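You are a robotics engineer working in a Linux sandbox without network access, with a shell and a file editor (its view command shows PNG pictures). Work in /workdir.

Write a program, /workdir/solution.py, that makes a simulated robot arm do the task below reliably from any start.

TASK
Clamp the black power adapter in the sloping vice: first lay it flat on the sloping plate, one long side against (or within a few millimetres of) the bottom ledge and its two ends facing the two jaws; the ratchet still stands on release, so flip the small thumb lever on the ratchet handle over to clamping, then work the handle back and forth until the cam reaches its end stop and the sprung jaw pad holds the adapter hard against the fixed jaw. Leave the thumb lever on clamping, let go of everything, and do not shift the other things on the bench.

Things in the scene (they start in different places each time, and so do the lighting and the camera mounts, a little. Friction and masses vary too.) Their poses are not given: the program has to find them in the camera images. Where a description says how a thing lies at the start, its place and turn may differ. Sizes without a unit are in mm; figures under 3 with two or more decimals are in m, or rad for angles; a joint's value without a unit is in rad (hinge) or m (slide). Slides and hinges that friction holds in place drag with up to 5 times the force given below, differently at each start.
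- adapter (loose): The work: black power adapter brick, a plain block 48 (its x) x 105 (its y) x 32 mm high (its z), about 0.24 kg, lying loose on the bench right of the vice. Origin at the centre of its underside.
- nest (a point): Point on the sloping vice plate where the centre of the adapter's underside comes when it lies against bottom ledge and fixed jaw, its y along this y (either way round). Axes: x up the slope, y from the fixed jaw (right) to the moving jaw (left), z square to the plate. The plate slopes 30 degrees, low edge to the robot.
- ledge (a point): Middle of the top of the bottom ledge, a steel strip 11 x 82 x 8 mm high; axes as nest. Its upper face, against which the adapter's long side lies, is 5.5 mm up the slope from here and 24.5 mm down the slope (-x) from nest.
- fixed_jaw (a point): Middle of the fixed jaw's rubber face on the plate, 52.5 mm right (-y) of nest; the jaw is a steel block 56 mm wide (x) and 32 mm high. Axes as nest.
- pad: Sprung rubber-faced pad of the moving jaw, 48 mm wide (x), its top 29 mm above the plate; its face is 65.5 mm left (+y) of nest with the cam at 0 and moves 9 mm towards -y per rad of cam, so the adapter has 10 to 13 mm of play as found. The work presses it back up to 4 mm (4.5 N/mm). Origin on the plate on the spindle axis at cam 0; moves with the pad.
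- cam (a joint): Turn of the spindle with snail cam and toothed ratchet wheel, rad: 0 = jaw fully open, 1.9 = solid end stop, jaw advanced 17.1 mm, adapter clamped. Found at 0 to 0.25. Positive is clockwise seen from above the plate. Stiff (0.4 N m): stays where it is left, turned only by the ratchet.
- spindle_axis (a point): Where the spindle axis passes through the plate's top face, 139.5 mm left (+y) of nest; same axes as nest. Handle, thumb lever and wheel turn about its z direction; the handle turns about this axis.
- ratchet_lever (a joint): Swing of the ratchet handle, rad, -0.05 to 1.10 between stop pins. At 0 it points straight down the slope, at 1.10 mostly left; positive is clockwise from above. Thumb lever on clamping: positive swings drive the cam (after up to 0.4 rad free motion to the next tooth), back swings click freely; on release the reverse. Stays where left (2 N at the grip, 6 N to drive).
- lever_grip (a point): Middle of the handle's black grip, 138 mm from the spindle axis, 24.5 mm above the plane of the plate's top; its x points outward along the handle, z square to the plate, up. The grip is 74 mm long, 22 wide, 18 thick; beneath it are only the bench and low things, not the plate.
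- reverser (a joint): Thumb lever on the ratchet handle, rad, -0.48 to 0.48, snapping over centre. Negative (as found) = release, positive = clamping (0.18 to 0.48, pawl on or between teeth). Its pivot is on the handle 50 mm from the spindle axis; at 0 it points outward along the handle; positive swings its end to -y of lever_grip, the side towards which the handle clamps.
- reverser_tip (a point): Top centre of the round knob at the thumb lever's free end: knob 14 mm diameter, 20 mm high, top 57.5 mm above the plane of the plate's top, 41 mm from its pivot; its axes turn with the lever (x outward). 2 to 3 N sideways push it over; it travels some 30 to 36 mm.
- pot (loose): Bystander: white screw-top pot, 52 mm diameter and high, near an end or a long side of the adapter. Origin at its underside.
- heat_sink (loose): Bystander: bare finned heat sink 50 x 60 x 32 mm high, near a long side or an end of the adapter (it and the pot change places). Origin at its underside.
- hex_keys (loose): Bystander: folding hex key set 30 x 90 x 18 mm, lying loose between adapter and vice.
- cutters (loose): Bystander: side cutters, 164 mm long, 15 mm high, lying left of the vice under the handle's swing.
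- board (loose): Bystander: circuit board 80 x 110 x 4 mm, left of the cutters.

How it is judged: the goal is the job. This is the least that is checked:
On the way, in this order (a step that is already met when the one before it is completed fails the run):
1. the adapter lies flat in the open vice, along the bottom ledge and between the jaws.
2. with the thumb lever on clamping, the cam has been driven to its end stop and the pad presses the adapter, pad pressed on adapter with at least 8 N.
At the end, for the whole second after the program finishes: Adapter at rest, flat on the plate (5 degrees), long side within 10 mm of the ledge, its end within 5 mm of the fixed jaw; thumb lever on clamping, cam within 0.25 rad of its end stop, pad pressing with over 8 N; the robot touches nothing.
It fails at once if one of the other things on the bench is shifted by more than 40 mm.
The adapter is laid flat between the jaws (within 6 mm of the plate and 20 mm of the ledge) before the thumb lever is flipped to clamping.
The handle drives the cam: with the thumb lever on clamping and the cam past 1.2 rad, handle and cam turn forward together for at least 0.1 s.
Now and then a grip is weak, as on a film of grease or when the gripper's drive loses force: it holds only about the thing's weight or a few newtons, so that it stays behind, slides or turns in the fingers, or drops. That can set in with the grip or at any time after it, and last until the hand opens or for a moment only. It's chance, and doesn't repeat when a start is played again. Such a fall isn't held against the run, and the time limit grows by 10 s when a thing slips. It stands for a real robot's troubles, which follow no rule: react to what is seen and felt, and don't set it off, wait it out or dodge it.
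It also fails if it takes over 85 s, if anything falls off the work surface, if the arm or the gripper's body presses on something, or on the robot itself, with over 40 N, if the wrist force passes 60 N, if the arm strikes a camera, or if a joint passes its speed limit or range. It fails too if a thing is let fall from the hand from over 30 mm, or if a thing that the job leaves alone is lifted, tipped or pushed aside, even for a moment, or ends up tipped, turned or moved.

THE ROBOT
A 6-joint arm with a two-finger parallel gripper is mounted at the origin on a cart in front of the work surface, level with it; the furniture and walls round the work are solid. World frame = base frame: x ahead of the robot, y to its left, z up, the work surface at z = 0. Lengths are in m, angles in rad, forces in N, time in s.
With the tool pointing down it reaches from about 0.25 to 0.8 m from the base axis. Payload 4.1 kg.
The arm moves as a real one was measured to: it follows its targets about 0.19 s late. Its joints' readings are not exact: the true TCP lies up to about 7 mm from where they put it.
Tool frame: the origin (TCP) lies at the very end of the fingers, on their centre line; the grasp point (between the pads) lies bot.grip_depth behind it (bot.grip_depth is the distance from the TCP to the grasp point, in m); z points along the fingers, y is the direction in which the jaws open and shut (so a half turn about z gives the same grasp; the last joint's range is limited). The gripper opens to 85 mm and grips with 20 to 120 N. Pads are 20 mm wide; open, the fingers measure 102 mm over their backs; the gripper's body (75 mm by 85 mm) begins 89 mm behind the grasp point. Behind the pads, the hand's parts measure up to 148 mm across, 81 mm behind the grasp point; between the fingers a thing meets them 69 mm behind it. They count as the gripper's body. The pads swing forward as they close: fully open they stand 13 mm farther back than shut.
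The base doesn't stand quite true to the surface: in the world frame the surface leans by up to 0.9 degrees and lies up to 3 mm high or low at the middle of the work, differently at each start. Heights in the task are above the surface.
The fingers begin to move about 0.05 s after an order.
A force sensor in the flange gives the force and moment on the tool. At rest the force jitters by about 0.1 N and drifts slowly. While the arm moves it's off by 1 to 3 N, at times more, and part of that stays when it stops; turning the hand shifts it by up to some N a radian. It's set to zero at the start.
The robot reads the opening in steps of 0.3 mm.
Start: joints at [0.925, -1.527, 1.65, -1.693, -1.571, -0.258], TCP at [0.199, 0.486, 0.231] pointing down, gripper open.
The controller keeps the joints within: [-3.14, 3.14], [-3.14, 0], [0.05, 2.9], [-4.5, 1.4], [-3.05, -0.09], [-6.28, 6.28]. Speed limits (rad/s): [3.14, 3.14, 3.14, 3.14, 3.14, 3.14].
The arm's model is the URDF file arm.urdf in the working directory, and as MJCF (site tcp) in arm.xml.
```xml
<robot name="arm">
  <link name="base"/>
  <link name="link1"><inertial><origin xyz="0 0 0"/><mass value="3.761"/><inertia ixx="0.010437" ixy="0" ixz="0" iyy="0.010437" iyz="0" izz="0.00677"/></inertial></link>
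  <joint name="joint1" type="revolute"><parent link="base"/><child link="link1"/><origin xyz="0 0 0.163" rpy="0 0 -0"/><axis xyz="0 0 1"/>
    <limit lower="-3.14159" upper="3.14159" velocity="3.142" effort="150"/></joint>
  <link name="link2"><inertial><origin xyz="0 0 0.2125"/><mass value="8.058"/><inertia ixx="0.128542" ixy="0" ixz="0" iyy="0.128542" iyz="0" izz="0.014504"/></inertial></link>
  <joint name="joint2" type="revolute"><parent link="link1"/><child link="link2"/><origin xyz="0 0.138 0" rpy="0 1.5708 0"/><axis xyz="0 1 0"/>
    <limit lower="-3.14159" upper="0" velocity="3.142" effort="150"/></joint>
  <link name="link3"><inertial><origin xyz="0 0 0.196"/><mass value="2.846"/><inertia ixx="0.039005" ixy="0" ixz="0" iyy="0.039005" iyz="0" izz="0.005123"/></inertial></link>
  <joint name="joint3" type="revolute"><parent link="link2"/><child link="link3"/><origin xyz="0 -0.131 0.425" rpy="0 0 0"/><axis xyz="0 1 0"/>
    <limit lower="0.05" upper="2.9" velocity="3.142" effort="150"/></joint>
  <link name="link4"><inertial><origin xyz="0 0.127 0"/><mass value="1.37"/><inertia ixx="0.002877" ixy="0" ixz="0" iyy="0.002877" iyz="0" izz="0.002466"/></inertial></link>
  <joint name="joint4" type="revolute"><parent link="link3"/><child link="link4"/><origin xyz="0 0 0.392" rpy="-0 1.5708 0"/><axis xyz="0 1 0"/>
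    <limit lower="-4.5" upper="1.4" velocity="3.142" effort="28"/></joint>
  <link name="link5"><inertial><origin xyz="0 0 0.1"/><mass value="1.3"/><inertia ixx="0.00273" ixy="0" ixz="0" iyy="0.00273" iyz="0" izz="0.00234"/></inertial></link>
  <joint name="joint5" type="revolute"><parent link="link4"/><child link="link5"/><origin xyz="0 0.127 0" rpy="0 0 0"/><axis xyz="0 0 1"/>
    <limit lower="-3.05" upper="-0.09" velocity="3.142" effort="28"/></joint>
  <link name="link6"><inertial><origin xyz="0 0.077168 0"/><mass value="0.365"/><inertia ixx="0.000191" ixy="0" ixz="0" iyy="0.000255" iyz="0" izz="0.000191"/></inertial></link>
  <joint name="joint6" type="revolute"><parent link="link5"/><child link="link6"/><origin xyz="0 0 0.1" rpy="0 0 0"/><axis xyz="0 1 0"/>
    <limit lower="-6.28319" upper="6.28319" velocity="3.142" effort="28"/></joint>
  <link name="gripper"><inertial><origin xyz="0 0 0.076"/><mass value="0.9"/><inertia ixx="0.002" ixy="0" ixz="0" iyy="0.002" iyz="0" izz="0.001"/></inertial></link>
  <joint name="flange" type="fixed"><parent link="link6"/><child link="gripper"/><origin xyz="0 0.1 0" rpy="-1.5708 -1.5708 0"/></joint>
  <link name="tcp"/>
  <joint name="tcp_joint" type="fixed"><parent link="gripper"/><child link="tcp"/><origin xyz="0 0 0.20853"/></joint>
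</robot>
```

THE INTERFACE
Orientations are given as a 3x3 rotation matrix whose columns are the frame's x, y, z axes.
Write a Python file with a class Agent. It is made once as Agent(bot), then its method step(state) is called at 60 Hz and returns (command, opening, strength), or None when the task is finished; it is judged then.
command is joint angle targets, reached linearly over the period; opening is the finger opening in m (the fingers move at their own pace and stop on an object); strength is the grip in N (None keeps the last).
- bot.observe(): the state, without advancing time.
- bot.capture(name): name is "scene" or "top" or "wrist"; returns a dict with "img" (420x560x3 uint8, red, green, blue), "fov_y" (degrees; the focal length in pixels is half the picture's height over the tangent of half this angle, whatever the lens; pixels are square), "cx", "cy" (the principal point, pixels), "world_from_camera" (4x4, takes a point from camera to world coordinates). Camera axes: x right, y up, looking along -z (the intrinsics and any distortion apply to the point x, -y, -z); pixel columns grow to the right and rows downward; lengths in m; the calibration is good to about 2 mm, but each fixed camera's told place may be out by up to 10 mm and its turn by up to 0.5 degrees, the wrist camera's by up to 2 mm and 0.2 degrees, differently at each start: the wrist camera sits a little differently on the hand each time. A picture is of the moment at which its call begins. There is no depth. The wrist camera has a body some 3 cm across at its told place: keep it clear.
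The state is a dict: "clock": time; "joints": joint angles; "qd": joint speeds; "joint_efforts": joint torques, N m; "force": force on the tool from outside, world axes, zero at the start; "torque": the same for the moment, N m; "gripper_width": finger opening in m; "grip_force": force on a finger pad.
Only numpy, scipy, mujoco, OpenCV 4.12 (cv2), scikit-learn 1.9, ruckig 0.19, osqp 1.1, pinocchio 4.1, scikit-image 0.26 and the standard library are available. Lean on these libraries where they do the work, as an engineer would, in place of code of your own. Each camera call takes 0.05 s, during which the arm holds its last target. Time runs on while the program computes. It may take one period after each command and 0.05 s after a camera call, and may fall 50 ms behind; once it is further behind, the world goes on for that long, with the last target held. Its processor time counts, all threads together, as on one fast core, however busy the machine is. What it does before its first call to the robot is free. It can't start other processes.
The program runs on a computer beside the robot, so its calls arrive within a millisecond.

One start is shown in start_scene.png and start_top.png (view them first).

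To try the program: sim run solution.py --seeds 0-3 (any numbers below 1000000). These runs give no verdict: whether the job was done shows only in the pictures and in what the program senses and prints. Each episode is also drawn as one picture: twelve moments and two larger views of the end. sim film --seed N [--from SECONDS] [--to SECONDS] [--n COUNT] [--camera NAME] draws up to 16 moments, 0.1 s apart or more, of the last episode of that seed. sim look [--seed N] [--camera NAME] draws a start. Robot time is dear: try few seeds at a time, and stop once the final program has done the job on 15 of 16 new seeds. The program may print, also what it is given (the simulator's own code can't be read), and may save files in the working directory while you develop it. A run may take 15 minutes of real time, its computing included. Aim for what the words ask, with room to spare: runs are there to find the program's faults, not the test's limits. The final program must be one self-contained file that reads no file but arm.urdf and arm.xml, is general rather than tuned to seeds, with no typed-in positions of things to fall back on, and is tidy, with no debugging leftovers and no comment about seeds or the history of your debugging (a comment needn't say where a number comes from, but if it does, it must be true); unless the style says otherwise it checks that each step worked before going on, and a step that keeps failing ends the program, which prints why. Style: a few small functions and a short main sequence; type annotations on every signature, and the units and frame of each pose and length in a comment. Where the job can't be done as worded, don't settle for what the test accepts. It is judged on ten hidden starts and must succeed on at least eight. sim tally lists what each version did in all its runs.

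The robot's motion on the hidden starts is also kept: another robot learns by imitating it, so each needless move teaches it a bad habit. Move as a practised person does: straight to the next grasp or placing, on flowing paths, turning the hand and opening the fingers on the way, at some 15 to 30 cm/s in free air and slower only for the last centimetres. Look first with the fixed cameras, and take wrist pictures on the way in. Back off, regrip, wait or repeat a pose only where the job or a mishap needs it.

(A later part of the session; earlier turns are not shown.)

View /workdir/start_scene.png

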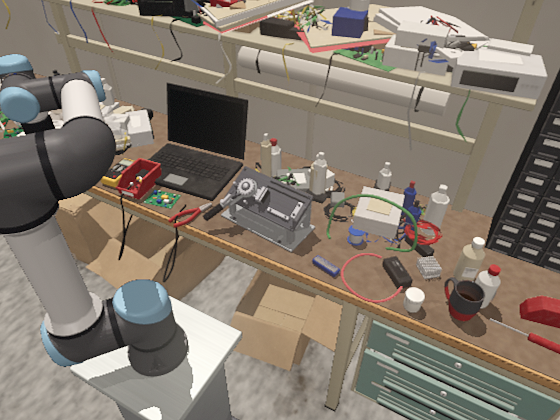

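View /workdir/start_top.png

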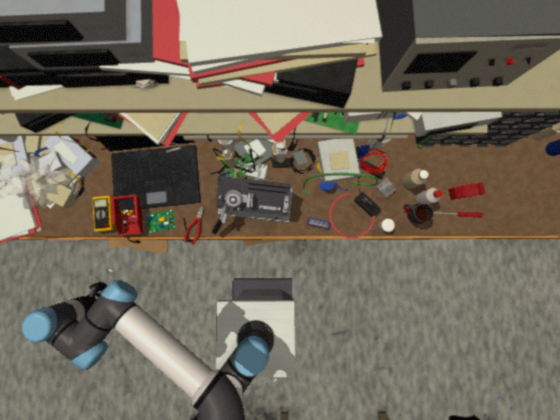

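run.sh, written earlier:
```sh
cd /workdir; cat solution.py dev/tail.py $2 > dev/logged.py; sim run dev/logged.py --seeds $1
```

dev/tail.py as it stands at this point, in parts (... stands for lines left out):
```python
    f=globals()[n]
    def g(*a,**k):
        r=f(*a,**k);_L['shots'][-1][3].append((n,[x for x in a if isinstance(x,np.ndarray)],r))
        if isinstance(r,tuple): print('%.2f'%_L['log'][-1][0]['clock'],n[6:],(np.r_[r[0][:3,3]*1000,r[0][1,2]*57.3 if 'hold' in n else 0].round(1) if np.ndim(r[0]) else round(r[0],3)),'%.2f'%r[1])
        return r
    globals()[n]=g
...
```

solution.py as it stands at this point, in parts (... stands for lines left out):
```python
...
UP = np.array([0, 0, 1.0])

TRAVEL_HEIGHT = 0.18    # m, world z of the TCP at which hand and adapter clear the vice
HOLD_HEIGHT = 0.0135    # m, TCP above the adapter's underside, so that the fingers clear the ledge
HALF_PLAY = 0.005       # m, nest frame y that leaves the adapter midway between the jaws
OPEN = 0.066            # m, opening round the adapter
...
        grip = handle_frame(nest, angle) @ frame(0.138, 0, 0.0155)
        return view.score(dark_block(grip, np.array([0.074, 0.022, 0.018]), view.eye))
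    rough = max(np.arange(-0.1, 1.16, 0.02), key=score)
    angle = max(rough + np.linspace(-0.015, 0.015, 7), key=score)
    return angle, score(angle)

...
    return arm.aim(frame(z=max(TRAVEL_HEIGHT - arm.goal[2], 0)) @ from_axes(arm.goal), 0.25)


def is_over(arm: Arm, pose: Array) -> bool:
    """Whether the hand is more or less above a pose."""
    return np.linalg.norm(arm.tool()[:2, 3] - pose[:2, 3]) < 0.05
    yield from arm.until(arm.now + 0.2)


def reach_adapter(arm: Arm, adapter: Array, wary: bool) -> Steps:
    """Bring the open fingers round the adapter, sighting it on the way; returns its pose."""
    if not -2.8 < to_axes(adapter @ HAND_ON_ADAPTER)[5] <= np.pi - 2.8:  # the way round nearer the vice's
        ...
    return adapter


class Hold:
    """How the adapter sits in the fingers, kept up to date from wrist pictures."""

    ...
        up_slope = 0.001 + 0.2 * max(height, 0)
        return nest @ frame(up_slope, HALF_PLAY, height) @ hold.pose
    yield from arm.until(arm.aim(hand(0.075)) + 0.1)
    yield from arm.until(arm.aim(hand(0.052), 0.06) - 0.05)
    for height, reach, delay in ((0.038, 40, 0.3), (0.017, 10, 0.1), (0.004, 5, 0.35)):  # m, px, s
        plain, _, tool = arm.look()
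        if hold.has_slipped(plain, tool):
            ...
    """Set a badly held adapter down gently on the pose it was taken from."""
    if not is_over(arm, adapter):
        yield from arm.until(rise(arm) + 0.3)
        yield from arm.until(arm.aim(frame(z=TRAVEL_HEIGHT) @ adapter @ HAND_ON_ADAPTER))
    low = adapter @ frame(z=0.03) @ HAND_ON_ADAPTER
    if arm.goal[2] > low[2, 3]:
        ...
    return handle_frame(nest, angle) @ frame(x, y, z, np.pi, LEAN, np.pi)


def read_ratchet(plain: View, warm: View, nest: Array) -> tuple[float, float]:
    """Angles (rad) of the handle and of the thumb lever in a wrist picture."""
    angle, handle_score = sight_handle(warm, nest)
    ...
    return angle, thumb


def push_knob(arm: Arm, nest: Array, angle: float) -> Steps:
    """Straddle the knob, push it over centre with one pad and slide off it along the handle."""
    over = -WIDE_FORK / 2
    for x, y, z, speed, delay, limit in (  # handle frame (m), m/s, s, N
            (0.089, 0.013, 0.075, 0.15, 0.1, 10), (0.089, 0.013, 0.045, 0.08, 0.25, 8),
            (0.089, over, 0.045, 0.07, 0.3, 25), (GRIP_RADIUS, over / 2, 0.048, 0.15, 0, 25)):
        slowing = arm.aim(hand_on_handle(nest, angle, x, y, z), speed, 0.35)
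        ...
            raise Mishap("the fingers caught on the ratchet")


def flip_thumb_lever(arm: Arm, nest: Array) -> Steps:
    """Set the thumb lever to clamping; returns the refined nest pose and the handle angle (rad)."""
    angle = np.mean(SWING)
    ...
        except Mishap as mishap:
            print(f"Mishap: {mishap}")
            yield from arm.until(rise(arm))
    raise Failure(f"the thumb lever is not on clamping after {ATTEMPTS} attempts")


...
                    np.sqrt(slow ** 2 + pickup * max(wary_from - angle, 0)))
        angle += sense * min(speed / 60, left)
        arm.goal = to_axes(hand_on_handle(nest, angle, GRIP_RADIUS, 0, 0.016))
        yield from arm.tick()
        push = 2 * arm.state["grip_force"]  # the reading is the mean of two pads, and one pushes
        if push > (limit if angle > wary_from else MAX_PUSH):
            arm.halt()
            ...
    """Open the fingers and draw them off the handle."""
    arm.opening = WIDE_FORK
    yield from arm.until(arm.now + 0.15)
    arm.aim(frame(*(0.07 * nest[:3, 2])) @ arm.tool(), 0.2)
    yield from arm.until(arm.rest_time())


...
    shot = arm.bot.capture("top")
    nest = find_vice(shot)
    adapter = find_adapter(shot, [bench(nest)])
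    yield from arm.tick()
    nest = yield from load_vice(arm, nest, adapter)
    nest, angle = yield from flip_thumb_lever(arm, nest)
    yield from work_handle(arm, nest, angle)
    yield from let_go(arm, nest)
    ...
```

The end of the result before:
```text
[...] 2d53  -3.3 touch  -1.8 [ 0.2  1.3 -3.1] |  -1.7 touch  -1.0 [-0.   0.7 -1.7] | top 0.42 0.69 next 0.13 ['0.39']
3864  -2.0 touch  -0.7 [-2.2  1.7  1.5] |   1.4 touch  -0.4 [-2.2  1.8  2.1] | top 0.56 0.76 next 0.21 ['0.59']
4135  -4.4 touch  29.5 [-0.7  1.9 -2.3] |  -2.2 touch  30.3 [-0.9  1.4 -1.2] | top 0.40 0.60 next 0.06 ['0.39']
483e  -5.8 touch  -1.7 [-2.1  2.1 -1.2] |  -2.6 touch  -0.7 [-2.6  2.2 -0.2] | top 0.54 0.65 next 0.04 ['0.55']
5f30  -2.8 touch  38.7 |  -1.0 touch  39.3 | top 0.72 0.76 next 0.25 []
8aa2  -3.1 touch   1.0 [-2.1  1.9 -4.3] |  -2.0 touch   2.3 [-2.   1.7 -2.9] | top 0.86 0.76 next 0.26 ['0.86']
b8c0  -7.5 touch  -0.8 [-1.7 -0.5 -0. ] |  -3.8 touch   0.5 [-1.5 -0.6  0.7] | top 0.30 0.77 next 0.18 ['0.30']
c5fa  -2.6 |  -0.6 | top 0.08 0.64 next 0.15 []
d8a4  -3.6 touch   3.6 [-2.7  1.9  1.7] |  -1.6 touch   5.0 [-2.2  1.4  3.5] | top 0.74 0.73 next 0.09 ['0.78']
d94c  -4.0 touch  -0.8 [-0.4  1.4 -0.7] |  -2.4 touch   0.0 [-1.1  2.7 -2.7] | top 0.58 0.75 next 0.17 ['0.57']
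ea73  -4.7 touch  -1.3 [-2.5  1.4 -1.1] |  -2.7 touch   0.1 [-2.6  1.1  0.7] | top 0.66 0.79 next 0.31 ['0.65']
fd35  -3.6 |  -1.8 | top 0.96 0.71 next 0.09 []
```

```bash
cd /workdir; python - <<'E'
s=open('solution.py').read()
def rep(a,b):
    global s
    assert a in s,a
    s=s.replace(a,b)
def between(a,b,new):
    global s
    i=s.index(a);j=s.index(b,i);s=s[:i]+new+s[j:]
rep("HOLD_HEIGHT = 0.0135","HOLD_HEIGHT = 0.012 ")
between("def reach_adapter","class Hold",'''def confirm_adapter(arm: Arm, guess: Array, reach: int, turns: int) -> Array:
    """The lying adapter's pose from a fresh wrist picture; the guess is as for sight_adapter."""
    plain, warm, _ = arm.look()
    view, least = (warm, 0.55) if guess[2, 3] < NEST_HEIGHT / 2 else (plain, 0.45)  # bench or plate
    adapter, score = sight_adapter(view, guess, reach, turns)
    if score < least:
        raise Missing("the wrist camera does not show the adapter lying flat where it was expected")
    return adapter


def reach_adapter(arm: Arm, adapter: Array, wary: bool) -> Steps:
    """Bring the open fingers round the adapter, sighting it on the way; returns its pose."""
    def hand(height: float) -> Array:  # m, above the grasp
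        return adapter @ frame(z=height) @ HAND_ON_ADAPTER
    if not -2.8 < to_axes(hand(0))[5] <= np.pi - 2.8:  # rad; the other way round needs less turning
        adapter = adapter @ frame(yaw=np.pi)
    arm.opening = OPEN
    if not (near := is_over(arm, adapter)):
        yield from arm.until(arm.aim(at_travel_height(hand(0.1))) - 0.1)
    yield from arm.until(arm.aim(hand(0.1), 0.15) + (0.4 if wary or near else 0))
    adapter = confirm_adapter(arm, adapter, 50, 5 if wary or near else 0)
    yield from arm.until(arm.aim(hand(0.045), 0.15) + 0.1)
    adapter = confirm_adapter(arm, adapter, 10, 0)
    arm.aim(hand(0), 0.025 if wary else 0.1)
    if (yield from arm.until(arm.rest_time() - 0.1, arm.bump(7))):
        raise Mishap("the fingers met something beside the adapter")
    return adapter


''')
between("def rise","def is_over",'''def at_travel_height(tool: Array) -> Array:
    """A tool pose raised straight up to travel height, if it is lower."""
    return frame(z=max(TRAVEL_HEIGHT - tool[2, 3], 0)) @ tool


def rise(arm: Arm) -> float:
    """Start lifting the hand to travel height; returns the time at which it starts to slow."""
    return arm.aim(at_travel_height(from_axes(arm.goal)), 0.25)


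''')
rep("arm.aim(frame(z=TRAVEL_HEIGHT) @ adapter @ HAND_ON_ADAPTER)","arm.aim(at_travel_height(adapter @ HAND_ON_ADAPTER))")
rep("arm.aim(hand(0.052), 0.06) - 0.05)","arm.aim(hand(0.052), 0.06) + 0.05)")
rep("((0.038, 40, 0.3), (0.017, 10, 0.1)","((0.038, 40, 0.15), (0.017, 12, 0.1)")
between("def read_ratchet","def push_knob",'''def read_ratchet(arm: Arm, nest: Array) -> tuple[Array, float, float]:
    """The nest pose, and the angles (rad) of handle and thumb lever, from a fresh wrist picture."""
    plain, warm, _ = arm.look()
    plain.hide_adapter(nest @ frame(y=HALF_PLAY))
    sighted, score = sight_vice(plain, nest, 20)
    if score > 0.35:  # from close to the grip, too little of the vice is in the picture
        nest = sighted
    angle, handle_score = sight_handle(warm, nest)
    thumb, thumb_score = sight_thumb(plain, handle_frame(nest, angle))
    if handle_score < 0.35 or thumb_score < 0.2:
        raise Mishap("the wrist camera does not show the handle and its thumb lever")
    return nest, angle, thumb


''')
rep('''    over = -WIDE_FORK / 2
''','''    over = -WIDE_FORK / 2
    arm.opening = WIDE_FORK
''')
rep("(0.089, 0.013, 0.075, 0.15, 0.1, 10)","(0.089, 0.013, 0.072, 0.15, 0, 10)")
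between("def flip_thumb_lever","    raise Failure(f\"the thumb",'''def flip_thumb_lever(arm: Arm, nest: Array, angle: float) -> Steps:
    """Set the thumb lever to clamping; returns the nest pose and handle angle (rad), both refined."""
    arm.strength = 60.0
    for attempt in range(ATTEMPTS):
        try:
            yield from arm.until(arm.aim(hand_on_handle(nest, angle, 0.089, 0.01, 0.12)) + 0.1)
            slowing = arm.aim(hand_on_handle(nest, angle, 0.089, 0.013, 0.09), 0.08)
            yield from arm.until(slowing + (0.5 if attempt else 0))
            nest, angle, thumb = read_ratchet(arm, nest)
            if attempt == 0 or thumb < 0:
                yield from push_knob(arm, nest, angle)
            arm.opening = WIDE_FORK
            slowing = arm.aim(hand_on_handle(nest, angle, GRIP_RADIUS, 0, 0.044), 0.1, 0.35)
            yield from arm.until(slowing + 0.15)
            nest, angle, thumb = read_ratchet(arm, nest)
            if thumb < 0:
                raise Mishap("the thumb lever did not go over")
            return nest, angle
        except Mishap as mishap:
            print(f"Mishap: {mishap}")
            yield from arm.until(draw_off(arm, nest))
            arm.opening = OPEN
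''')
rep('''def read_ratchet''','''def draw_off(arm: Arm, nest: Array) -> float:
    """Start moving the hand 6 cm away from the plate; returns the time at which it starts to slow."""
    return arm.aim(frame(*(0.06 * nest[:3, 2])) @ from_axes(arm.goal), 0.2)


def read_ratchet''')
rep("    arm.aim(frame(*(0.07 * nest[:3, 2])) @ arm.tool(), 0.2)\n","    draw_off(arm, nest)\n")
rep("    yield from arm.tick()\n    nest = yield from load_vice","    angle, _ = sight_handle(View(shot, warm=True), nest)\n    yield from arm.tick()\n    nest = yield from load_vice")
rep("flip_thumb_lever(arm, nest)","flip_thumb_lever(arm, nest, angle)")
rep("    angle = max(rough + np.linspace(-0.015, 0.015, 7), key=score)","    angle = max(rough + np.linspace(-0.015, 0.015, 7), key=score)")
open('solution.py','w').write(s)
t=open('dev/tail.py').read()
t=t.replace("print('%.2f'%_L['log'][-1][0]['clock'],","print('%.2f'%(_L['log'][-1][0]['clock'] if _L['log'] else 0),")
open('dev/tail.py','w').write(t)
E
bash dev/run.sh 11,12,15 dev/inspect_tail.py > dev/out.txt; grep -v -e 'stroke \[ 1.06' -e printed -e drawn dev/out.txt | cut -c1-150 | sed 's/(forces.*limit)//'; sed -n '250,900p' solution.py
```

```text
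seed 11: ran (28.49 s, 0.17 s of it while the program computed)
  peaks : {'wrist_N': 17.19, 'joint_speed': 0.43}
    0.00 handle 0.295 0.77
    3.52 adapter [ 480.2 -354.3  -10.7    0. ] 0.71
    4.12 adapter [ 480.4 -353.   -10.     0. ] 0.77
    5.61 hold [0.3 1.  9.  0. ] 0.51
    7.88 vice [531.4 -63.2  95.2   0. ] 0.67
    8.41 vice [530.9 -64.2  96.3   0. ] 0.73
    8.86 vice [530.6 -64.5  96.7   0. ] 0.72
    11.07 adapter [530.1 -61.7  97.    0. ] 0.57
    11.07 vice [529.9 -64.7  98.2   0. ] 0.73
    12.51 vice [529.9 -64.7  94.4   0. ] 0.48
    12.51 handle 0.29 0.71
    12.51 thumb -0.26 0.55
    14.91 vice [529.9 -64.7  94.4   0. ] 0.00
    14.91 handle 0.28 0.70
    14.91 thumb 0.2 0.37
    16.59 stroke [ 0.28  1.06  1.93 38.  ] 5.769523027665855 at 1.01
    18.96 stroke [-0.01  1.06  1.23 13.77] 6.170940657611936 at 1.01
    22.26 stroke [-0.01  1.06  0.53 14.17] 6.6064841822935705 at 1.03
    24.71 stroke [-0.01  1.06 -0.16 14.61] None at 0.40
    Done: the adapter is seated and the cam has stalled on its end stop
    LOG b8c0
seed 12: ran (27.41 s, 0.11 s of it while the program computed)
  peaks : {'wrist_N': 17.19, 'joint_speed': 0.5}
    0.00 handle 0.965 0.77
    3.49 adapter [ 542.4 -330.4   -2.     0. ] 0.84
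    4.03 adapter [ 542.2 -330.8   -1.2    0. ] 0.84
    5.51 hold [-0.8  0.5 11.8  0.1] 0.72
    7.91 vice [549.    0.4 100.9   0. ] 0.73
    8.36 vice [549.    0.3 100.8   0. ] 0.73
    8.82 vice [548.    0.5 103.1   0. ] 0.75
    11.21 adapter [548.2   5.3 101.5   0. ] 0.61
    11.21 vice [548.1   0.6 103.    0. ] 0.75
    12.46 vice [550.3   1.9  98.    0. ] 0.33
    12.46 handle 0.945 0.57
    12.46 thumb -0.18 0.51
    14.86 vice [548.    0.5 103.1   0. ] 0.00
    14.86 handle 0.945 0.57
    14.86 thumb 0.24 0.41
    16.69 stroke [ 0.95 -0.01] 1.9384873702324512 at 0.03
    17.88 stroke [-0.01  1.06  1.64 38.  ] 5.718002071080264 at 1.01
    20.48 stroke [-0.01  1.06  0.94 13.72] 5.232987448544009 at 1.03
    23.52 stroke [-0.01  1.06  0.25 13.23] None at 0.74
    Done: the adapter is seated and the cam has stalled on its end stop
    LOG 2592
seed 15: ran (26.83 s, 0.12 s of it while the program computed)
  peaks : {'wrist_N': 29.63, 'joint_speed': 0.52}
    0.00 handle 0.67 0.71
    3.48 adapter [ 478.  -349.   -17.2    0. ] 0.69
    4.12 adapter [ 478.4 -347.9  -11.7    0. ] 0.80
    5.57 hold [-2.6  0.9  9.9 -0.2] 0.73
    7.90 vice [557.  -43.9  98.1   0. ] 0.67
    8.35 vice [557.5 -45.2  96.5   0. ] 0.66
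    8.83 vice [555.7 -45.3 100.6   0. ] 0.65
    10.97 adapter [554.8 -43.5 100.6   0. ] 0.63
    10.97 vice [555.2 -45.3 102.2   0. ] 0.64
    12.18 vice [552.8 -42.1 100.    0. ] 0.26
    12.18 handle 0.675 0.62
    12.18 thumb -0.12 0.35
    14.58 vice [555.7 -45.3 100.6   0. ] 0.00
    14.58 handle 0.665 0.48
    14.58 thumb 0.14 0.36
    16.20 stroke [ 0.67 -0.01] 6.839395384158706 at 0.03
    17.38 stroke [-0.01  1.06  1.64 38.  ] 10.333615243434906 at 1.02
    19.98 stroke [-0.01  1.06  0.94 18.33] 9.992075264453888 at 1.03
    22.97 stroke [-0.01  1.06  0.25 17.99] None at 0.72
    Done: the adapter is seated and the cam has stalled on its end stop
    LOG 2241
3 run
            trust = seen * np.clip(contrast / 0.15 - 0.3, 0, 1)
            lever, axes = edges[:, :3] - pose[:3, 3], pose[:3, :3].T
            motions = [*axes, *(np.cross(axis, lever) for axis in axes)]
            jacobian = np.stack([((self.project(edges[:, :3] + 1e-4 * motion) - pixels)
                                  * normals).sum(axis=1) / 1e-4 for motion in motions], axis=1)
            step = np.zeros(6)
            for _ in range(4):
                weighted = jacobian.T * trust / (1 + ((miss - jacobian @ step) * 4 / reach) ** 2) ** 2
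                step = np.linalg.solve(weighted @ jacobian + np.diag(spread ** -2.0),
                                       weighted @ miss - drift / spread ** 2)
            drift += step
            pose = pose @ frame(*step[:3], *step[:2:-1])
        return pose


def sample(image: Array, pixels: Array) -> Array:
    """Values of an image at a grid of pixels, zero outside it."""
    return cv2.remap(image, pixels.astype(np.float32), None, cv2.INTER_LINEAR)


def vice_model(nest: Array) -> Array:
    """World edges of the vice's fixed parts."""
    return moved(nest, VICE_EDGES)


def find_vice(shot: dict) -> Array:
    """Rough nest pose from a top picture."""
    view = View(shot)
    nest = frame(*WORK_MIDDLE, NEST_HEIGHT, pitch=-SLOPE)
    for step, count, reach in ((0.05, 10, 70), (0.0125, 4, 5)):  # rad, steps each way, px
        yaws = np.arctan2(nest[1, 0], nest[0, 0]) + step * np.arange(-count, count + 1)
        nest = view.search(vice_model, [frame(*nest[:3, 3], yaw, -SLOPE) for yaw in yaws], UP, reach)
    if view.score(vice_model(nest)) < 0.25:
        raise Failure("the top camera does not show the vice")
    return nest


def find_adapter(shot: dict, supports: list[tuple[Array, int]]) -> Array:
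    """Rough adapter pose from a top picture; it lies within so many px of a support's pose."""
    view, found = View(shot, warm=True), []
    view.hide(frame(), (SHELF_X, 1.5), (-1, 1), (0, 0))
    for pose, first_reach in supports:
        for step, count, reach in ((np.pi / 24, 12, first_reach), (0.03, 4, 5)):
            poses = [pose @ frame(yaw=step * i) for i in range(-count, count + 1)]
            pose = view.search(view.outline, poses, pose[:3, 2], reach)
        found.append(pose)
    adapter = max(found, key=lambda pose: view.score(view.outline(pose)))
    if view.score(view.outline(adapter)) < 0.5:
        raise Failure("the top camera does not show the adapter lying flat")
    return adapter


def sight_vice(view: View, guess: Array, reach: int) -> tuple[Array, float]:
    """Nest pose and its score from a wrist picture, given a guess good to reach (px)."""
    nest = view.search(vice_model, [guess], UP, reach)
    nest = view.refine(vice_model, nest, np.array([0.01, 0.01, 0.005, 0.004, 0.004, 0.02]))
    return nest, view.score(vice_model(nest))


def sight_adapter(view: View, guess: Array, reach: int, turns: int) -> tuple[Array, float]:
    """Pose and score of the lying adapter, from a guess good to reach (px) and turns of 0.1 rad."""
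    poses = [guess @ frame(yaw=0.1 * i) for i in range(-turns, turns + 1)]
    pose = view.search(view.outline, poses, guess[:3, 2], reach)
    pose = view.refine(view.outline, pose, np.array([0.01, 0.01, 0.01, 0.005, 0.005, 0.05]))
    return pose, view.score(view.outline(pose))


def sight_hold(view: View, tool: Array, hold: Array) -> tuple[Array, float]:
    """The hold (tool pose in the held adapter's frame) and its score, from an earlier hold."""
    def fit(guess: Array) -> tuple[Array, float]:
        pose = view.refine(view.outline, guess, np.array([0.002, 0.01, 0.01, 0.01, 0.002, 0.1]))
        return np.linalg.inv(pose) @ tool, view.score(view.outline(pose))
    before = tool @ np.linalg.inv(hold)
    near = fit(before)
    if near[1] > 0.65:
        return near
    slipped = [before @ frame(0, y, z, roll=roll) for y in (-0.008, 0, 0.008)
               for z in (0, -0.006, -0.012) for roll in np.arange(-0.4, 0.5, 0.2)]
    far = fit(max(slipped, key=lambda pose: view.score(view.outline(pose))))
    return far if far[1] > near[1] + 0.1 else near


def markings(view: View, adapter: Array) -> Array:
    """The picture's gradients over the top face of the adapter at a pose, one row per point."""
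    x, y = np.mgrid[-0.016:0.016:0.0005, -0.045:0.045:0.0005].reshape(2, -1)  # m, adapter frame
    face = np.c_[x, y, np.full_like(x, ADAPTER[2])] @ adapter[:3, :3].T + adapter[:3, 3]
    return sample(view.slope, view.project(face)[:, None])[:, 0]


def likeness(earlier: Array, later: Array) -> float:
    """Share of the boldest earlier markings that are still in their place."""
    bold = np.argsort((earlier ** 2).sum(axis=1))[-len(earlier) // 12:]
    return float((earlier[bold] * later[bold]).sum() / (earlier[bold] ** 2).sum())


def sight_handle(view: View, nest: Array) -> tuple[float, float]:
    """Swing angle of the handle (rad) and its score, from the outline of its black grip."""
    def score(angle: float) -> float:
        grip = handle_frame(nest, angle) @ frame(0.138, 0, 0.0155)
        return view.score(dark_block(grip, np.array([0.074, 0.022, 0.018]), view.eye))
    rough = max(np.arange(-0.1, 1.16, 0.02), key=score)
    angle = max(rough + np.linspace(-0.015, 0.015, 7), key=score)
    return angle, score(angle)


def sight_thumb(view: View, handle: Array) -> tuple[float, float]:
    """Angle of the thumb lever (rad, positive = clamping) and its score."""
    def score(angle: float) -> float:
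        return view.score(moved(handle @ frame(0.05, yaw=-angle), THUMB_EDGES))
    angle = max((side * size for side in (-1, 1) for size in np.arange(0.12, 0.55, 0.02)), key=score)
    return angle, score(angle)


# ---------------------------------------------------------------- motion

def to_axes(tool: Array) -> Array:
    """A tool pose as world x, y, z (m), tilt about world x, y and spin (rad), for blending."""
    tilt = np.cross(-UP, tool[:3, 2])
    tilt /= np.sinc(np.arccos(min(-tool[2, 2], 1)) / np.pi)
    side = Rotation.from_rotvec(-tilt).apply(tool[:3, 0])
    spin = (np.arctan2(side[1], side[0]) + 4.2) % (2 * np.pi) - 4.2
    return np.r_[tool[:3, 3], tilt[:2], spin]


def from_axes(axes: Array) -> Array:
    """The tool pose that to_axes took apart."""
    tool = frame(*axes[:3], yaw=axes[5], roll=np.pi)
    tool[:3, :3] = Rotation.from_rotvec([axes[3], axes[4], 0]).as_matrix() @ tool[:3, :3]
    return tool


def progress(time: float, cruise: float, ramp: float) -> float:
    """Share done of a move that speeds up smoothly for ramp (s) and starts slowing at cruise (s)."""
    def run_up(t: float) -> float:
        u = np.clip(t / ramp, 0, 1)
        return ramp * (u ** 3 - u ** 4 / 2) + max(t - ramp, 0)
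    return (run_up(time) - run_up(time - cruise)) / cruise


class Arm:
    """The robot. Its moves add up, so a move begun before the last has ended blends with it."""

    def __init__(self, bot: Any) -> None:
        self.model = mujoco.MjModel.from_xml_path("arm.xml")
        self.data = mujoco.MjData(self.model)
        self.bot = bot
        self.state = bot.observe()
        self.joints = np.array(self.state["joints"])
        self.goal = to_axes(self.tool())
        self.moves: list[tuple[Array, float, float, float]] = []  # change, start, cruise, ramp
        self.opening, self.strength = 0.085, 25.0  # m, N
        self.carrying = False
        self.force = np.zeros(3)  # N, world axes, smoothed

    @property
    def now(self) -> float:
        """Clock time (s)."""
        return self.state["clock"]

    @property
    def width(self) -> float:
        """Finger opening (m)."""
        return self.state["gripper_width"]

    def tool(self, joints: Array | None = None) -> Array:
        """Tool pose at the given joints, or else at the measured ones."""
        self.data.qpos[:] = self.state["joints"] if joints is None else joints
        mujoco.mj_kinematics(self.model, self.data)
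        pose = np.eye(4)
        pose[:3, :3], pose[:3, 3] = self.data.site_xmat[0].reshape(3, 3), self.data.site_xpos[0]
        return pose

    def tick(self) -> Steps:
        """Send one period's command, and notice if a carried adapter is lost."""
        self.moves = [move for move in self.moves if self.now < sum(move[1:])]
        target = from_axes(self.goal - sum(change * (1 - progress(self.now - start, cruise, ramp))
                                           for change, start, cruise, ramp in self.moves))
        jacobian = np.zeros((6, 6))
        for _ in range(3):
            pose = self.tool(self.joints)
            mujoco.mj_comPos(self.model, self.data)
            mujoco.mj_jacSite(self.model, self.data, jacobian[:3], jacobian[3:], 0)
            turn = Rotation.from_matrix(target[:3, :3] @ pose[:3, :3].T).as_rotvec()
            step = np.linalg.solve(jacobian, np.r_[target[:3, 3] - pose[:3, 3], turn])
            self.joints = self.joints + step
        yield self.joints, self.opening, self.strength
        self.force += 0.6 * (self.state["force"] - self.force)
        if self.carrying and self.width < ADAPTER[0] - 0.008:
            self.carrying = False
            raise Mishap("the adapter slipped out of the fingers")

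    def aim(self, tool: Array, speed: float = 0.3, ramp: float = 0.5) -> float:
        """Start a straight move (m/s) to a tool pose; returns the time at which it starts to slow."""
        change = to_axes(tool) - self.goal
        cruise = max(np.linalg.norm(change[:3]) / speed, np.linalg.norm(change[3:]) / 1.5, 0.6 * ramp)
        self.goal = self.goal + change
        self.moves.append((change, self.now, cruise, ramp))
        return self.now + cruise

    def halt(self) -> None:
        """Drop all moves and stay where the hand is."""
        self.goal, self.moves = to_axes(self.tool()), []

    def until(self, time: float, stop: Callable[[], bool] = lambda: False) -> Steps:
        """Run to a clock time (s); returns True, halted, if the stop condition came first."""
        while self.now < time:
            yield from self.tick()
            if stop():
                self.halt()
                return True
        return False

    def rest_time(self) -> float:
        """Clock time (s) by which the arm will have finished its moves."""
        return max([self.now] + [sum(move[1:]) for move in self.moves]) + LAG

    def bump(self, limit: float) -> Callable[[], bool]:
        """A stop condition: the force on the tool has changed by over limit (N) from now."""
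        before = self.force.copy()
        return lambda: np.linalg.norm(self.force - before) > limit

    def look(self) -> tuple[View, View, Array]:
        """A wrist picture as a plain and a warm view, and the tool pose it was taken at."""
        tool, shot = self.tool(), self.bot.capture("wrist")
        self.state = self.bot.observe()
        views = View(shot), View(shot, warm=True)
        for view in views:
            view.hide_hand(tool, self.width)
        return *views, tool


# ---------------------------------------------------------------- laying the adapter in the vice

def at_travel_height(tool: Array) -> Array:
    """A tool pose raised straight up to travel height, if it is lower."""
    return frame(z=max(TRAVEL_HEIGHT - tool[2, 3], 0)) @ tool


def rise(arm: Arm) -> float:
    """Start lifting the hand to travel height; returns the time at which it starts to slow."""
    return arm.aim(at_travel_height(from_axes(arm.goal)), 0.25)


def is_over(arm: Arm, pose: Array) -> bool:
    """Whether the hand is more or less above a pose."""
    return np.linalg.norm(arm.tool()[:2, 3] - pose[:2, 3]) < 0.05


def release(arm: Arm) -> Steps:
    """Open the fingers clear of the adapter."""
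    arm.carrying, arm.opening = False, OPEN
    yield from arm.until(arm.now + 0.2)


def confirm_adapter(arm: Arm, guess: Array, reach: int, turns: int) -> Array:
    """The lying adapter's pose from a fresh wrist picture; the guess is as for sight_adapter."""
    plain, warm, _ = arm.look()
    view, least = (warm, 0.55) if guess[2, 3] < NEST_HEIGHT / 2 else (plain, 0.45)  # bench or plate
    adapter, score = sight_adapter(view, guess, reach, turns)
    if score < least:
        raise Missing("the wrist camera does not show the adapter lying flat where it was expected")
    return adapter


def reach_adapter(arm: Arm, adapter: Array, wary: bool) -> Steps:
    """Bring the open fingers round the adapter, sighting it on the way; returns its pose."""
    def hand(height: float) -> Array:  # m, above the grasp
        return adapter @ frame(z=height) @ HAND_ON_ADAPTER
    if not -2.8 < to_axes(hand(0))[5] <= np.pi - 2.8:  # rad; the other way round needs less turning
        adapter = adapter @ frame(yaw=np.pi)
    arm.opening = OPEN
    if not (near := is_over(arm, adapter)):
        yield from arm.until(arm.aim(at_travel_height(hand(0.1))) - 0.1)
    yield from arm.until(arm.aim(hand(0.1), 0.15) + (0.4 if wary or near else 0))
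    adapter = confirm_adapter(arm, adapter, 50, 5 if wary or near else 0)
    yield from arm.until(arm.aim(hand(0.045), 0.15) + 0.1)
    adapter = confirm_adapter(arm, adapter, 10, 0)
    arm.aim(hand(0), 0.025 if wary else 0.1)
    if (yield from arm.until(arm.rest_time() - 0.1, arm.bump(7))):
        raise Mishap("the fingers met something beside the adapter")
    return adapter


class Hold:
    """How the adapter sits in the fingers, kept up to date from wrist pictures."""

    def __init__(self, view: View, tool: Array) -> None:
        self.pose = HAND_ON_ADAPTER  # of the tool, in the adapter frame
        self.measure(view, tool)

    def adapter(self, tool: Array) -> Array:
        """World pose of the adapter when the tool is at a pose."""
        return tool @ np.linalg.inv(self.pose)

    def measure(self, view: View, tool: Array) -> None:
        """Take the hold from the adapter's outline; it must be fit for laying the adapter."""
        self.pose, score = sight_hold(view, tool, self.pose)
        self.marks = markings(view, self.adapter(tool))
        if score < 0.42 or self.pose[2, 3] > ADAPTER[2] - 0.005 or abs(self.pose[1, 2]) > 0.35:
            raise Mishap("the adapter sits badly in the fingers")

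    def has_slipped(self, view: View, tool: Array) -> bool:
        """Whether the lettering on the adapter has moved since the hold was measured."""
        return likeness(self.marks, markings(view, self.adapter(tool))) < 0.7


def lift(arm: Arm) -> Steps:
    """Grip the adapter and lift it, checking that it comes along; returns the hold."""
    def is_weak() -> bool:
        return arm.state["grip_force"] < 0.85 * arm.strength
    arm.opening = ADAPTER[0] - 0.018
    yield from arm.until(arm.now + 0.4)
    if abs(arm.width - ADAPTER[0]) > 0.006 or is_weak():
        raise Mishap("the fingers did not close firmly on the adapter")
    arm.carrying = True
    plain, _, tool = arm.look()
    hold = Hold(plain, tool)
    if (yield from arm.until(rise(arm) - 0.1, is_weak)):
        raise Mishap("the grip has gone weak")
    plain, _, tool = arm.look()
    if hold.has_slipped(plain, tool):
        gripped = hold.pose
        hold.measure(plain, tool)
        if np.linalg.norm(hold.pose[:3, 3] - gripped[:3, 3]) > 0.003:
            raise Mishap("the adapter is sliding in the fingers")
    return hold


def lay(arm: Arm, nest: Array, hold: Hold) -> Steps:
    """Carry the adapter over and lower it between the jaws; returns the nest pose."""
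    def hand(height: float) -> Array:  # m, of the adapter above the plate
        up_slope = 0.001 + 0.2 * max(height, 0)
        return nest @ frame(up_slope, HALF_PLAY, height) @ hold.pose
    yield from arm.until(arm.aim(hand(0.075)) + 0.1)
    yield from arm.until(arm.aim(hand(0.052), 0.06) + 0.05)
    for height, reach, delay in ((0.038, 40, 0.15), (0.017, 12, 0.1), (0.004, 5, 0.35)):  # m, px, s
        plain, _, tool = arm.look()
        if hold.has_slipped(plain, tool):
            hold.measure(plain, tool)
        plain.hide_adapter(hold.adapter(tool))
        nest, score = sight_vice(plain, nest, reach)
        if score < 0.35:
            raise Mishap("the wrist camera does not show the vice where it was expected")
        if (yield from arm.until(arm.aim(hand(height), 0.07, 0.4) + delay, arm.bump(6))):
            raise Mishap("the adapter met something on its way in")
    arm.aim(hand(-0.007), 0.008, 0.2)
    yield from arm.until(arm.rest_time(), arm.bump(3))
    yield from release(arm)
    return nest


def is_seated(arm: Arm, nest: Array) -> Steps:
    """Draw the fingers out of the vice; returns whether the adapter lies in it as it should."""
    yield from arm.until(arm.aim(nest @ frame(0, HALF_PLAY, 0.07) @ HAND_ON_ADAPTER, 0.2) + 0.15)
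    view = arm.look()[0]
    adapter, score = sight_adapter(view, nest @ frame(y=HALF_PLAY), 15, 0)
    view.hide_adapter(adapter)
    seat = np.linalg.inv(sight_vice(view, nest, 25)[0] @ frame(y=HALF_PLAY)) @ adapter
    return score > 0.4 and abs(seat[1, 0]) < 0.1 and (abs(seat[:3, 3]) < [0.006, 0.009, 0.008]).all()


def put_back(arm: Arm, adapter: Array) -> Steps:
    """Set a badly held adapter down gently on the pose it was taken from."""
    if not is_over(arm, adapter):
        yield from arm.until(rise(arm) + 0.3)
        yield from arm.until(arm.aim(at_travel_height(adapter @ HAND_ON_ADAPTER)))
    low = adapter @ frame(z=0.03) @ HAND_ON_ADAPTER
    if arm.goal[2] > low[2, 3]:
        yield from arm.until(arm.aim(low, 0.15) + 0.4)
    arm.aim(adapter @ HAND_ON_ADAPTER, 0.02, 0.3)
    yield from arm.until(arm.rest_time(), arm.bump(4))


def bench(nest: Array) -> tuple[Array, int]:
    """The stretch of bench right of the vice: its middle, and its reach (px) in a top picture."""
    return frame(WORK_MIDDLE[0], nest[1, 3] - 0.35), 65


def empty_hand(arm: Arm, adapter: Array) -> Steps:
    """Stop after a mishap and open the fingers, first returning a held adapter to its pose."""
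    arm.halt()
    if arm.carrying:
        try:
            yield from put_back(arm, adapter)
        except Mishap:
            arm.halt()
    yield from release(arm)


def look_around(arm: Arm, nest: Array) -> Steps:
    """Clear the top camera's view and find the adapter again; returns its rough pose."""
    yield from arm.until(rise(arm) + 0.2)
    arm.aim(frame(0.35, nest[1, 3] + 0.3, TRAVEL_HEIGHT + 0.04, roll=np.pi))
    yield from arm.until(arm.rest_time())
    before_vice = frame(nest[0, 3] - 0.12, nest[1, 3])
    return find_adapter(arm.bot.capture("top"), [bench(nest), (before_vice, 25), (nest, 18)])


def load_vice(arm: Arm, nest: Array, adapter: Array) -> Steps:
    """Lay the adapter in the vice, trying again after mishaps; returns the refined nest pose."""
    strayed = False
    for _ in range(ATTEMPTS):
        missing = False
        try:
            adapter = yield from reach_adapter(arm, adapter, wary=strayed)
            hold = yield from lift(arm)
            nest = yield from lay(arm, nest, hold)
        except Mishap as mishap:
            print(f"Mishap: {mishap}")
            missing = isinstance(mishap, Missing)
            yield from empty_hand(arm, adapter)
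        if is_over(arm, nest) and not missing:
            if (yield from is_seated(arm, nest)):
                return nest
            print("Mishap: the adapter does not lie flat between the jaws")
            adapter, strayed = nest @ frame(y=HALF_PLAY), True
        elif missing or not is_over(arm, adapter):
            adapter, strayed = (yield from look_around(arm, nest)), True
    raise Failure(f"the adapter is not in the vice after {ATTEMPTS} attempts")


# ---------------------------------------------------------------- working the ratchet

def hand_on_handle(nest: Array, angle: float, x: float, y: float, z: float) -> Array:
    """Tool pose at a point (m) of the handle frame, jaws across the handle, camera inward."""
    return handle_frame(nest, angle) @ frame(x, y, z, np.pi, LEAN, np.pi)


def draw_off(arm: Arm, nest: Array) -> float:
    """Start moving the hand 6 cm away from the plate; returns the time at which it starts to slow."""
    return arm.aim(frame(*(0.06 * nest[:3, 2])) @ from_axes(arm.goal), 0.2)


def read_ratchet(arm: Arm, nest: Array) -> tuple[Array, float, float]:
    """The nest pose, and the angles (rad) of handle and thumb lever, from a fresh wrist picture."""
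    plain, warm, _ = arm.look()
    plain.hide_adapter(nest @ frame(y=HALF_PLAY))
    sighted, score = sight_vice(plain, nest, 20)
    if score > 0.35:  # from close to the grip, too little of the vice is in the picture
        nest = sighted
    angle, handle_score = sight_handle(warm, nest)
    thumb, thumb_score = sight_thumb(plain, handle_frame(nest, angle))
    if handle_score < 0.35 or thumb_score < 0.2:
        raise Mishap("the wrist camera does not show the handle and its thumb lever")
    return nest, angle, thumb


def push_knob(arm: Arm, nest: Array, angle: float) -> Steps:
    """Straddle the knob, push it over centre with one pad and slide off it along the handle."""
    over = -WIDE_FORK / 2
    arm.opening = WIDE_FORK
    for x, y, z, speed, delay, limit in (  # handle frame (m), m/s, s, N
            (0.089, 0.013, 0.072, 0.15, 0, 10), (0.089, 0.013, 0.045, 0.08, 0.25, 8),
            (0.089, over, 0.045, 0.07, 0.3, 25), (GRIP_RADIUS, over / 2, 0.048, 0.15, 0, 25)):
        slowing = arm.aim(hand_on_handle(nest, angle, x, y, z), speed, 0.35)
        if (yield from arm.until(slowing + delay, arm.bump(limit))):
            raise Mishap("the fingers caught on the ratchet")


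def flip_thumb_lever(arm: Arm, nest: Array, angle: float) -> Steps:
    """Set the thumb lever to clamping; returns the nest pose and handle angle (rad), both refined."""
    arm.strength = 60.0
    for attempt in range(ATTEMPTS):
        try:
            yield from arm.until(arm.aim(hand_on_handle(nest, angle, 0.089, 0.01, 0.12)) + 0.1)
            slowing = arm.aim(hand_on_handle(nest, angle, 0.089, 0.013, 0.09), 0.08)
            yield from arm.until(slowing + (0.5 if attempt else 0))
            nest, angle, thumb = read_ratchet(arm, nest)
            if attempt == 0 or thumb < 0:
                yield from push_knob(arm, nest, angle)
            arm.opening = WIDE_FORK
            slowing = arm.aim(hand_on_handle(nest, angle, GRIP_RADIUS, 0, 0.044), 0.1, 0.35)
            yield from arm.until(slowing + 0.15)
            nest, angle, thumb = read_ratchet(arm, nest)
            if thumb < 0:
                raise Mishap("the thumb lever did not go over")
            return nest, angle
        except Mishap as mishap:
            print(f"Mishap: {mishap}")
            yield from arm.until(draw_off(arm, nest))
            arm.opening = OPEN
    raise Failure(f"the thumb lever is not on clamping after {ATTEMPTS} attempts")


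def stroke(arm: Arm, nest: Array, start: float, end: float,
           wary_from: float = np.inf, limit: float = MAX_PUSH) -> Steps:
    """Swing the hand between handle angles (rad), slowly past wary_from.

    Returns the usual push (N) in the stroke's last part, or None, halted, once it passes the limit (N).
    """
    fast, slow, pickup = 1.3, 0.4, 5.0  # rad/s, rad/s, rad/s^2
    angle, speed, sense, pushes = start, 0.0, np.sign(end - start), []
    while (left := sense * (end - angle)) > 1e-4:
        speed = min(speed + pickup / 60, fast, np.sqrt(2 * pickup * left),
                    np.sqrt(slow ** 2 + pickup * max(wary_from - angle, 0)))
        angle += sense * min(speed / 60, left)
        arm.goal = to_axes(hand_on_handle(nest, angle, GRIP_RADIUS, 0, 0.016))
        yield from arm.tick()
        push = 2 * arm.state["grip_force"]  # the reading is the mean of two pads, and one pushes
        if push > (limit if angle > wary_from else MAX_PUSH):
            arm.halt()
            return None
        if left < 0.15:
            pushes.append(push)
    yield from arm.until(arm.now + 0.12)
    return float(np.median(pushes))


def work_handle(arm: Arm, nest: Array, angle: float) -> Steps:
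    """Take the grip between the fingers and ratchet until the cam stalls on its end stop."""
    slowing = arm.aim(hand_on_handle(nest, angle, GRIP_RADIUS, 0, 0.016), 0.07, 0.35)
    if (yield from arm.until(slowing + 0.25, arm.bump(8))):
        raise Failure("the fingers do not go round the handle")
    arm.opening = FORK
    back, front = SWING[0] - SLACK, SWING[1] + SLACK
    cam, limit = CAM_FOUND, MAX_PUSH  # the most that the cam can have reached (rad)
    for count in range(MAX_STROKES):
        if angle > 0.3:  # too little swing is left for a useful stroke
            if (yield from stroke(arm, nest, angle, back)) is None:
                raise Failure("the handle does not swing back")
            angle = back
        bite = SWING[1] - 2 * TOOTH if count else angle  # the earliest the pawl can drive from
        stop_from = bite + CAM_STOP - cam
        push = yield from stroke(arm, nest, angle, front, stop_from, limit)
        if push is None and stop_from > front:
            raise Failure("the cam jammed short of its end stop")
        if push is None:
            return
        angle, cam, limit = front, cam + SWING[1] - bite, min(push + STALL_RISE, MAX_PUSH)
    raise Failure("the cam never reached its end stop")


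def let_go(arm: Arm, nest: Array) -> Steps:
    """Open the fingers and draw them off the handle."""
    arm.opening = WIDE_FORK
    yield from arm.until(arm.now + 0.15)
    draw_off(arm, nest)
    yield from arm.until(arm.rest_time())


def job(arm: Arm) -> Steps:
    """The main sequence."""
    shot = arm.bot.capture("top")
    nest = find_vice(shot)
    adapter = find_adapter(shot, [bench(nest)])
    angle, _ = sight_handle(View(shot, warm=True), nest)
    yield from arm.tick()
    nest = yield from load_vice(arm, nest, adapter)
    nest, angle = yield from flip_thumb_lever(arm, nest, angle)
    yield from work_handle(arm, nest, angle)
    yield from let_go(arm, nest)
    print("Done: the adapter is seated and the cam has stalled on its end stop")


class Agent:
    """Runs the job one control period at a time."""

    def __init__(self, bot: Any) -> None:
        self.arm = Arm(bot)
        self.steps = job(self.arm)

    def step(self, state: dict) -> Command | None:
        """The next command, or None when the job is done or given up."""
        self.arm.state = state
        try:
            return next(self.steps, None)
        except Failure as failure:
            print(f"Stopped: {failure}")
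            return None
```

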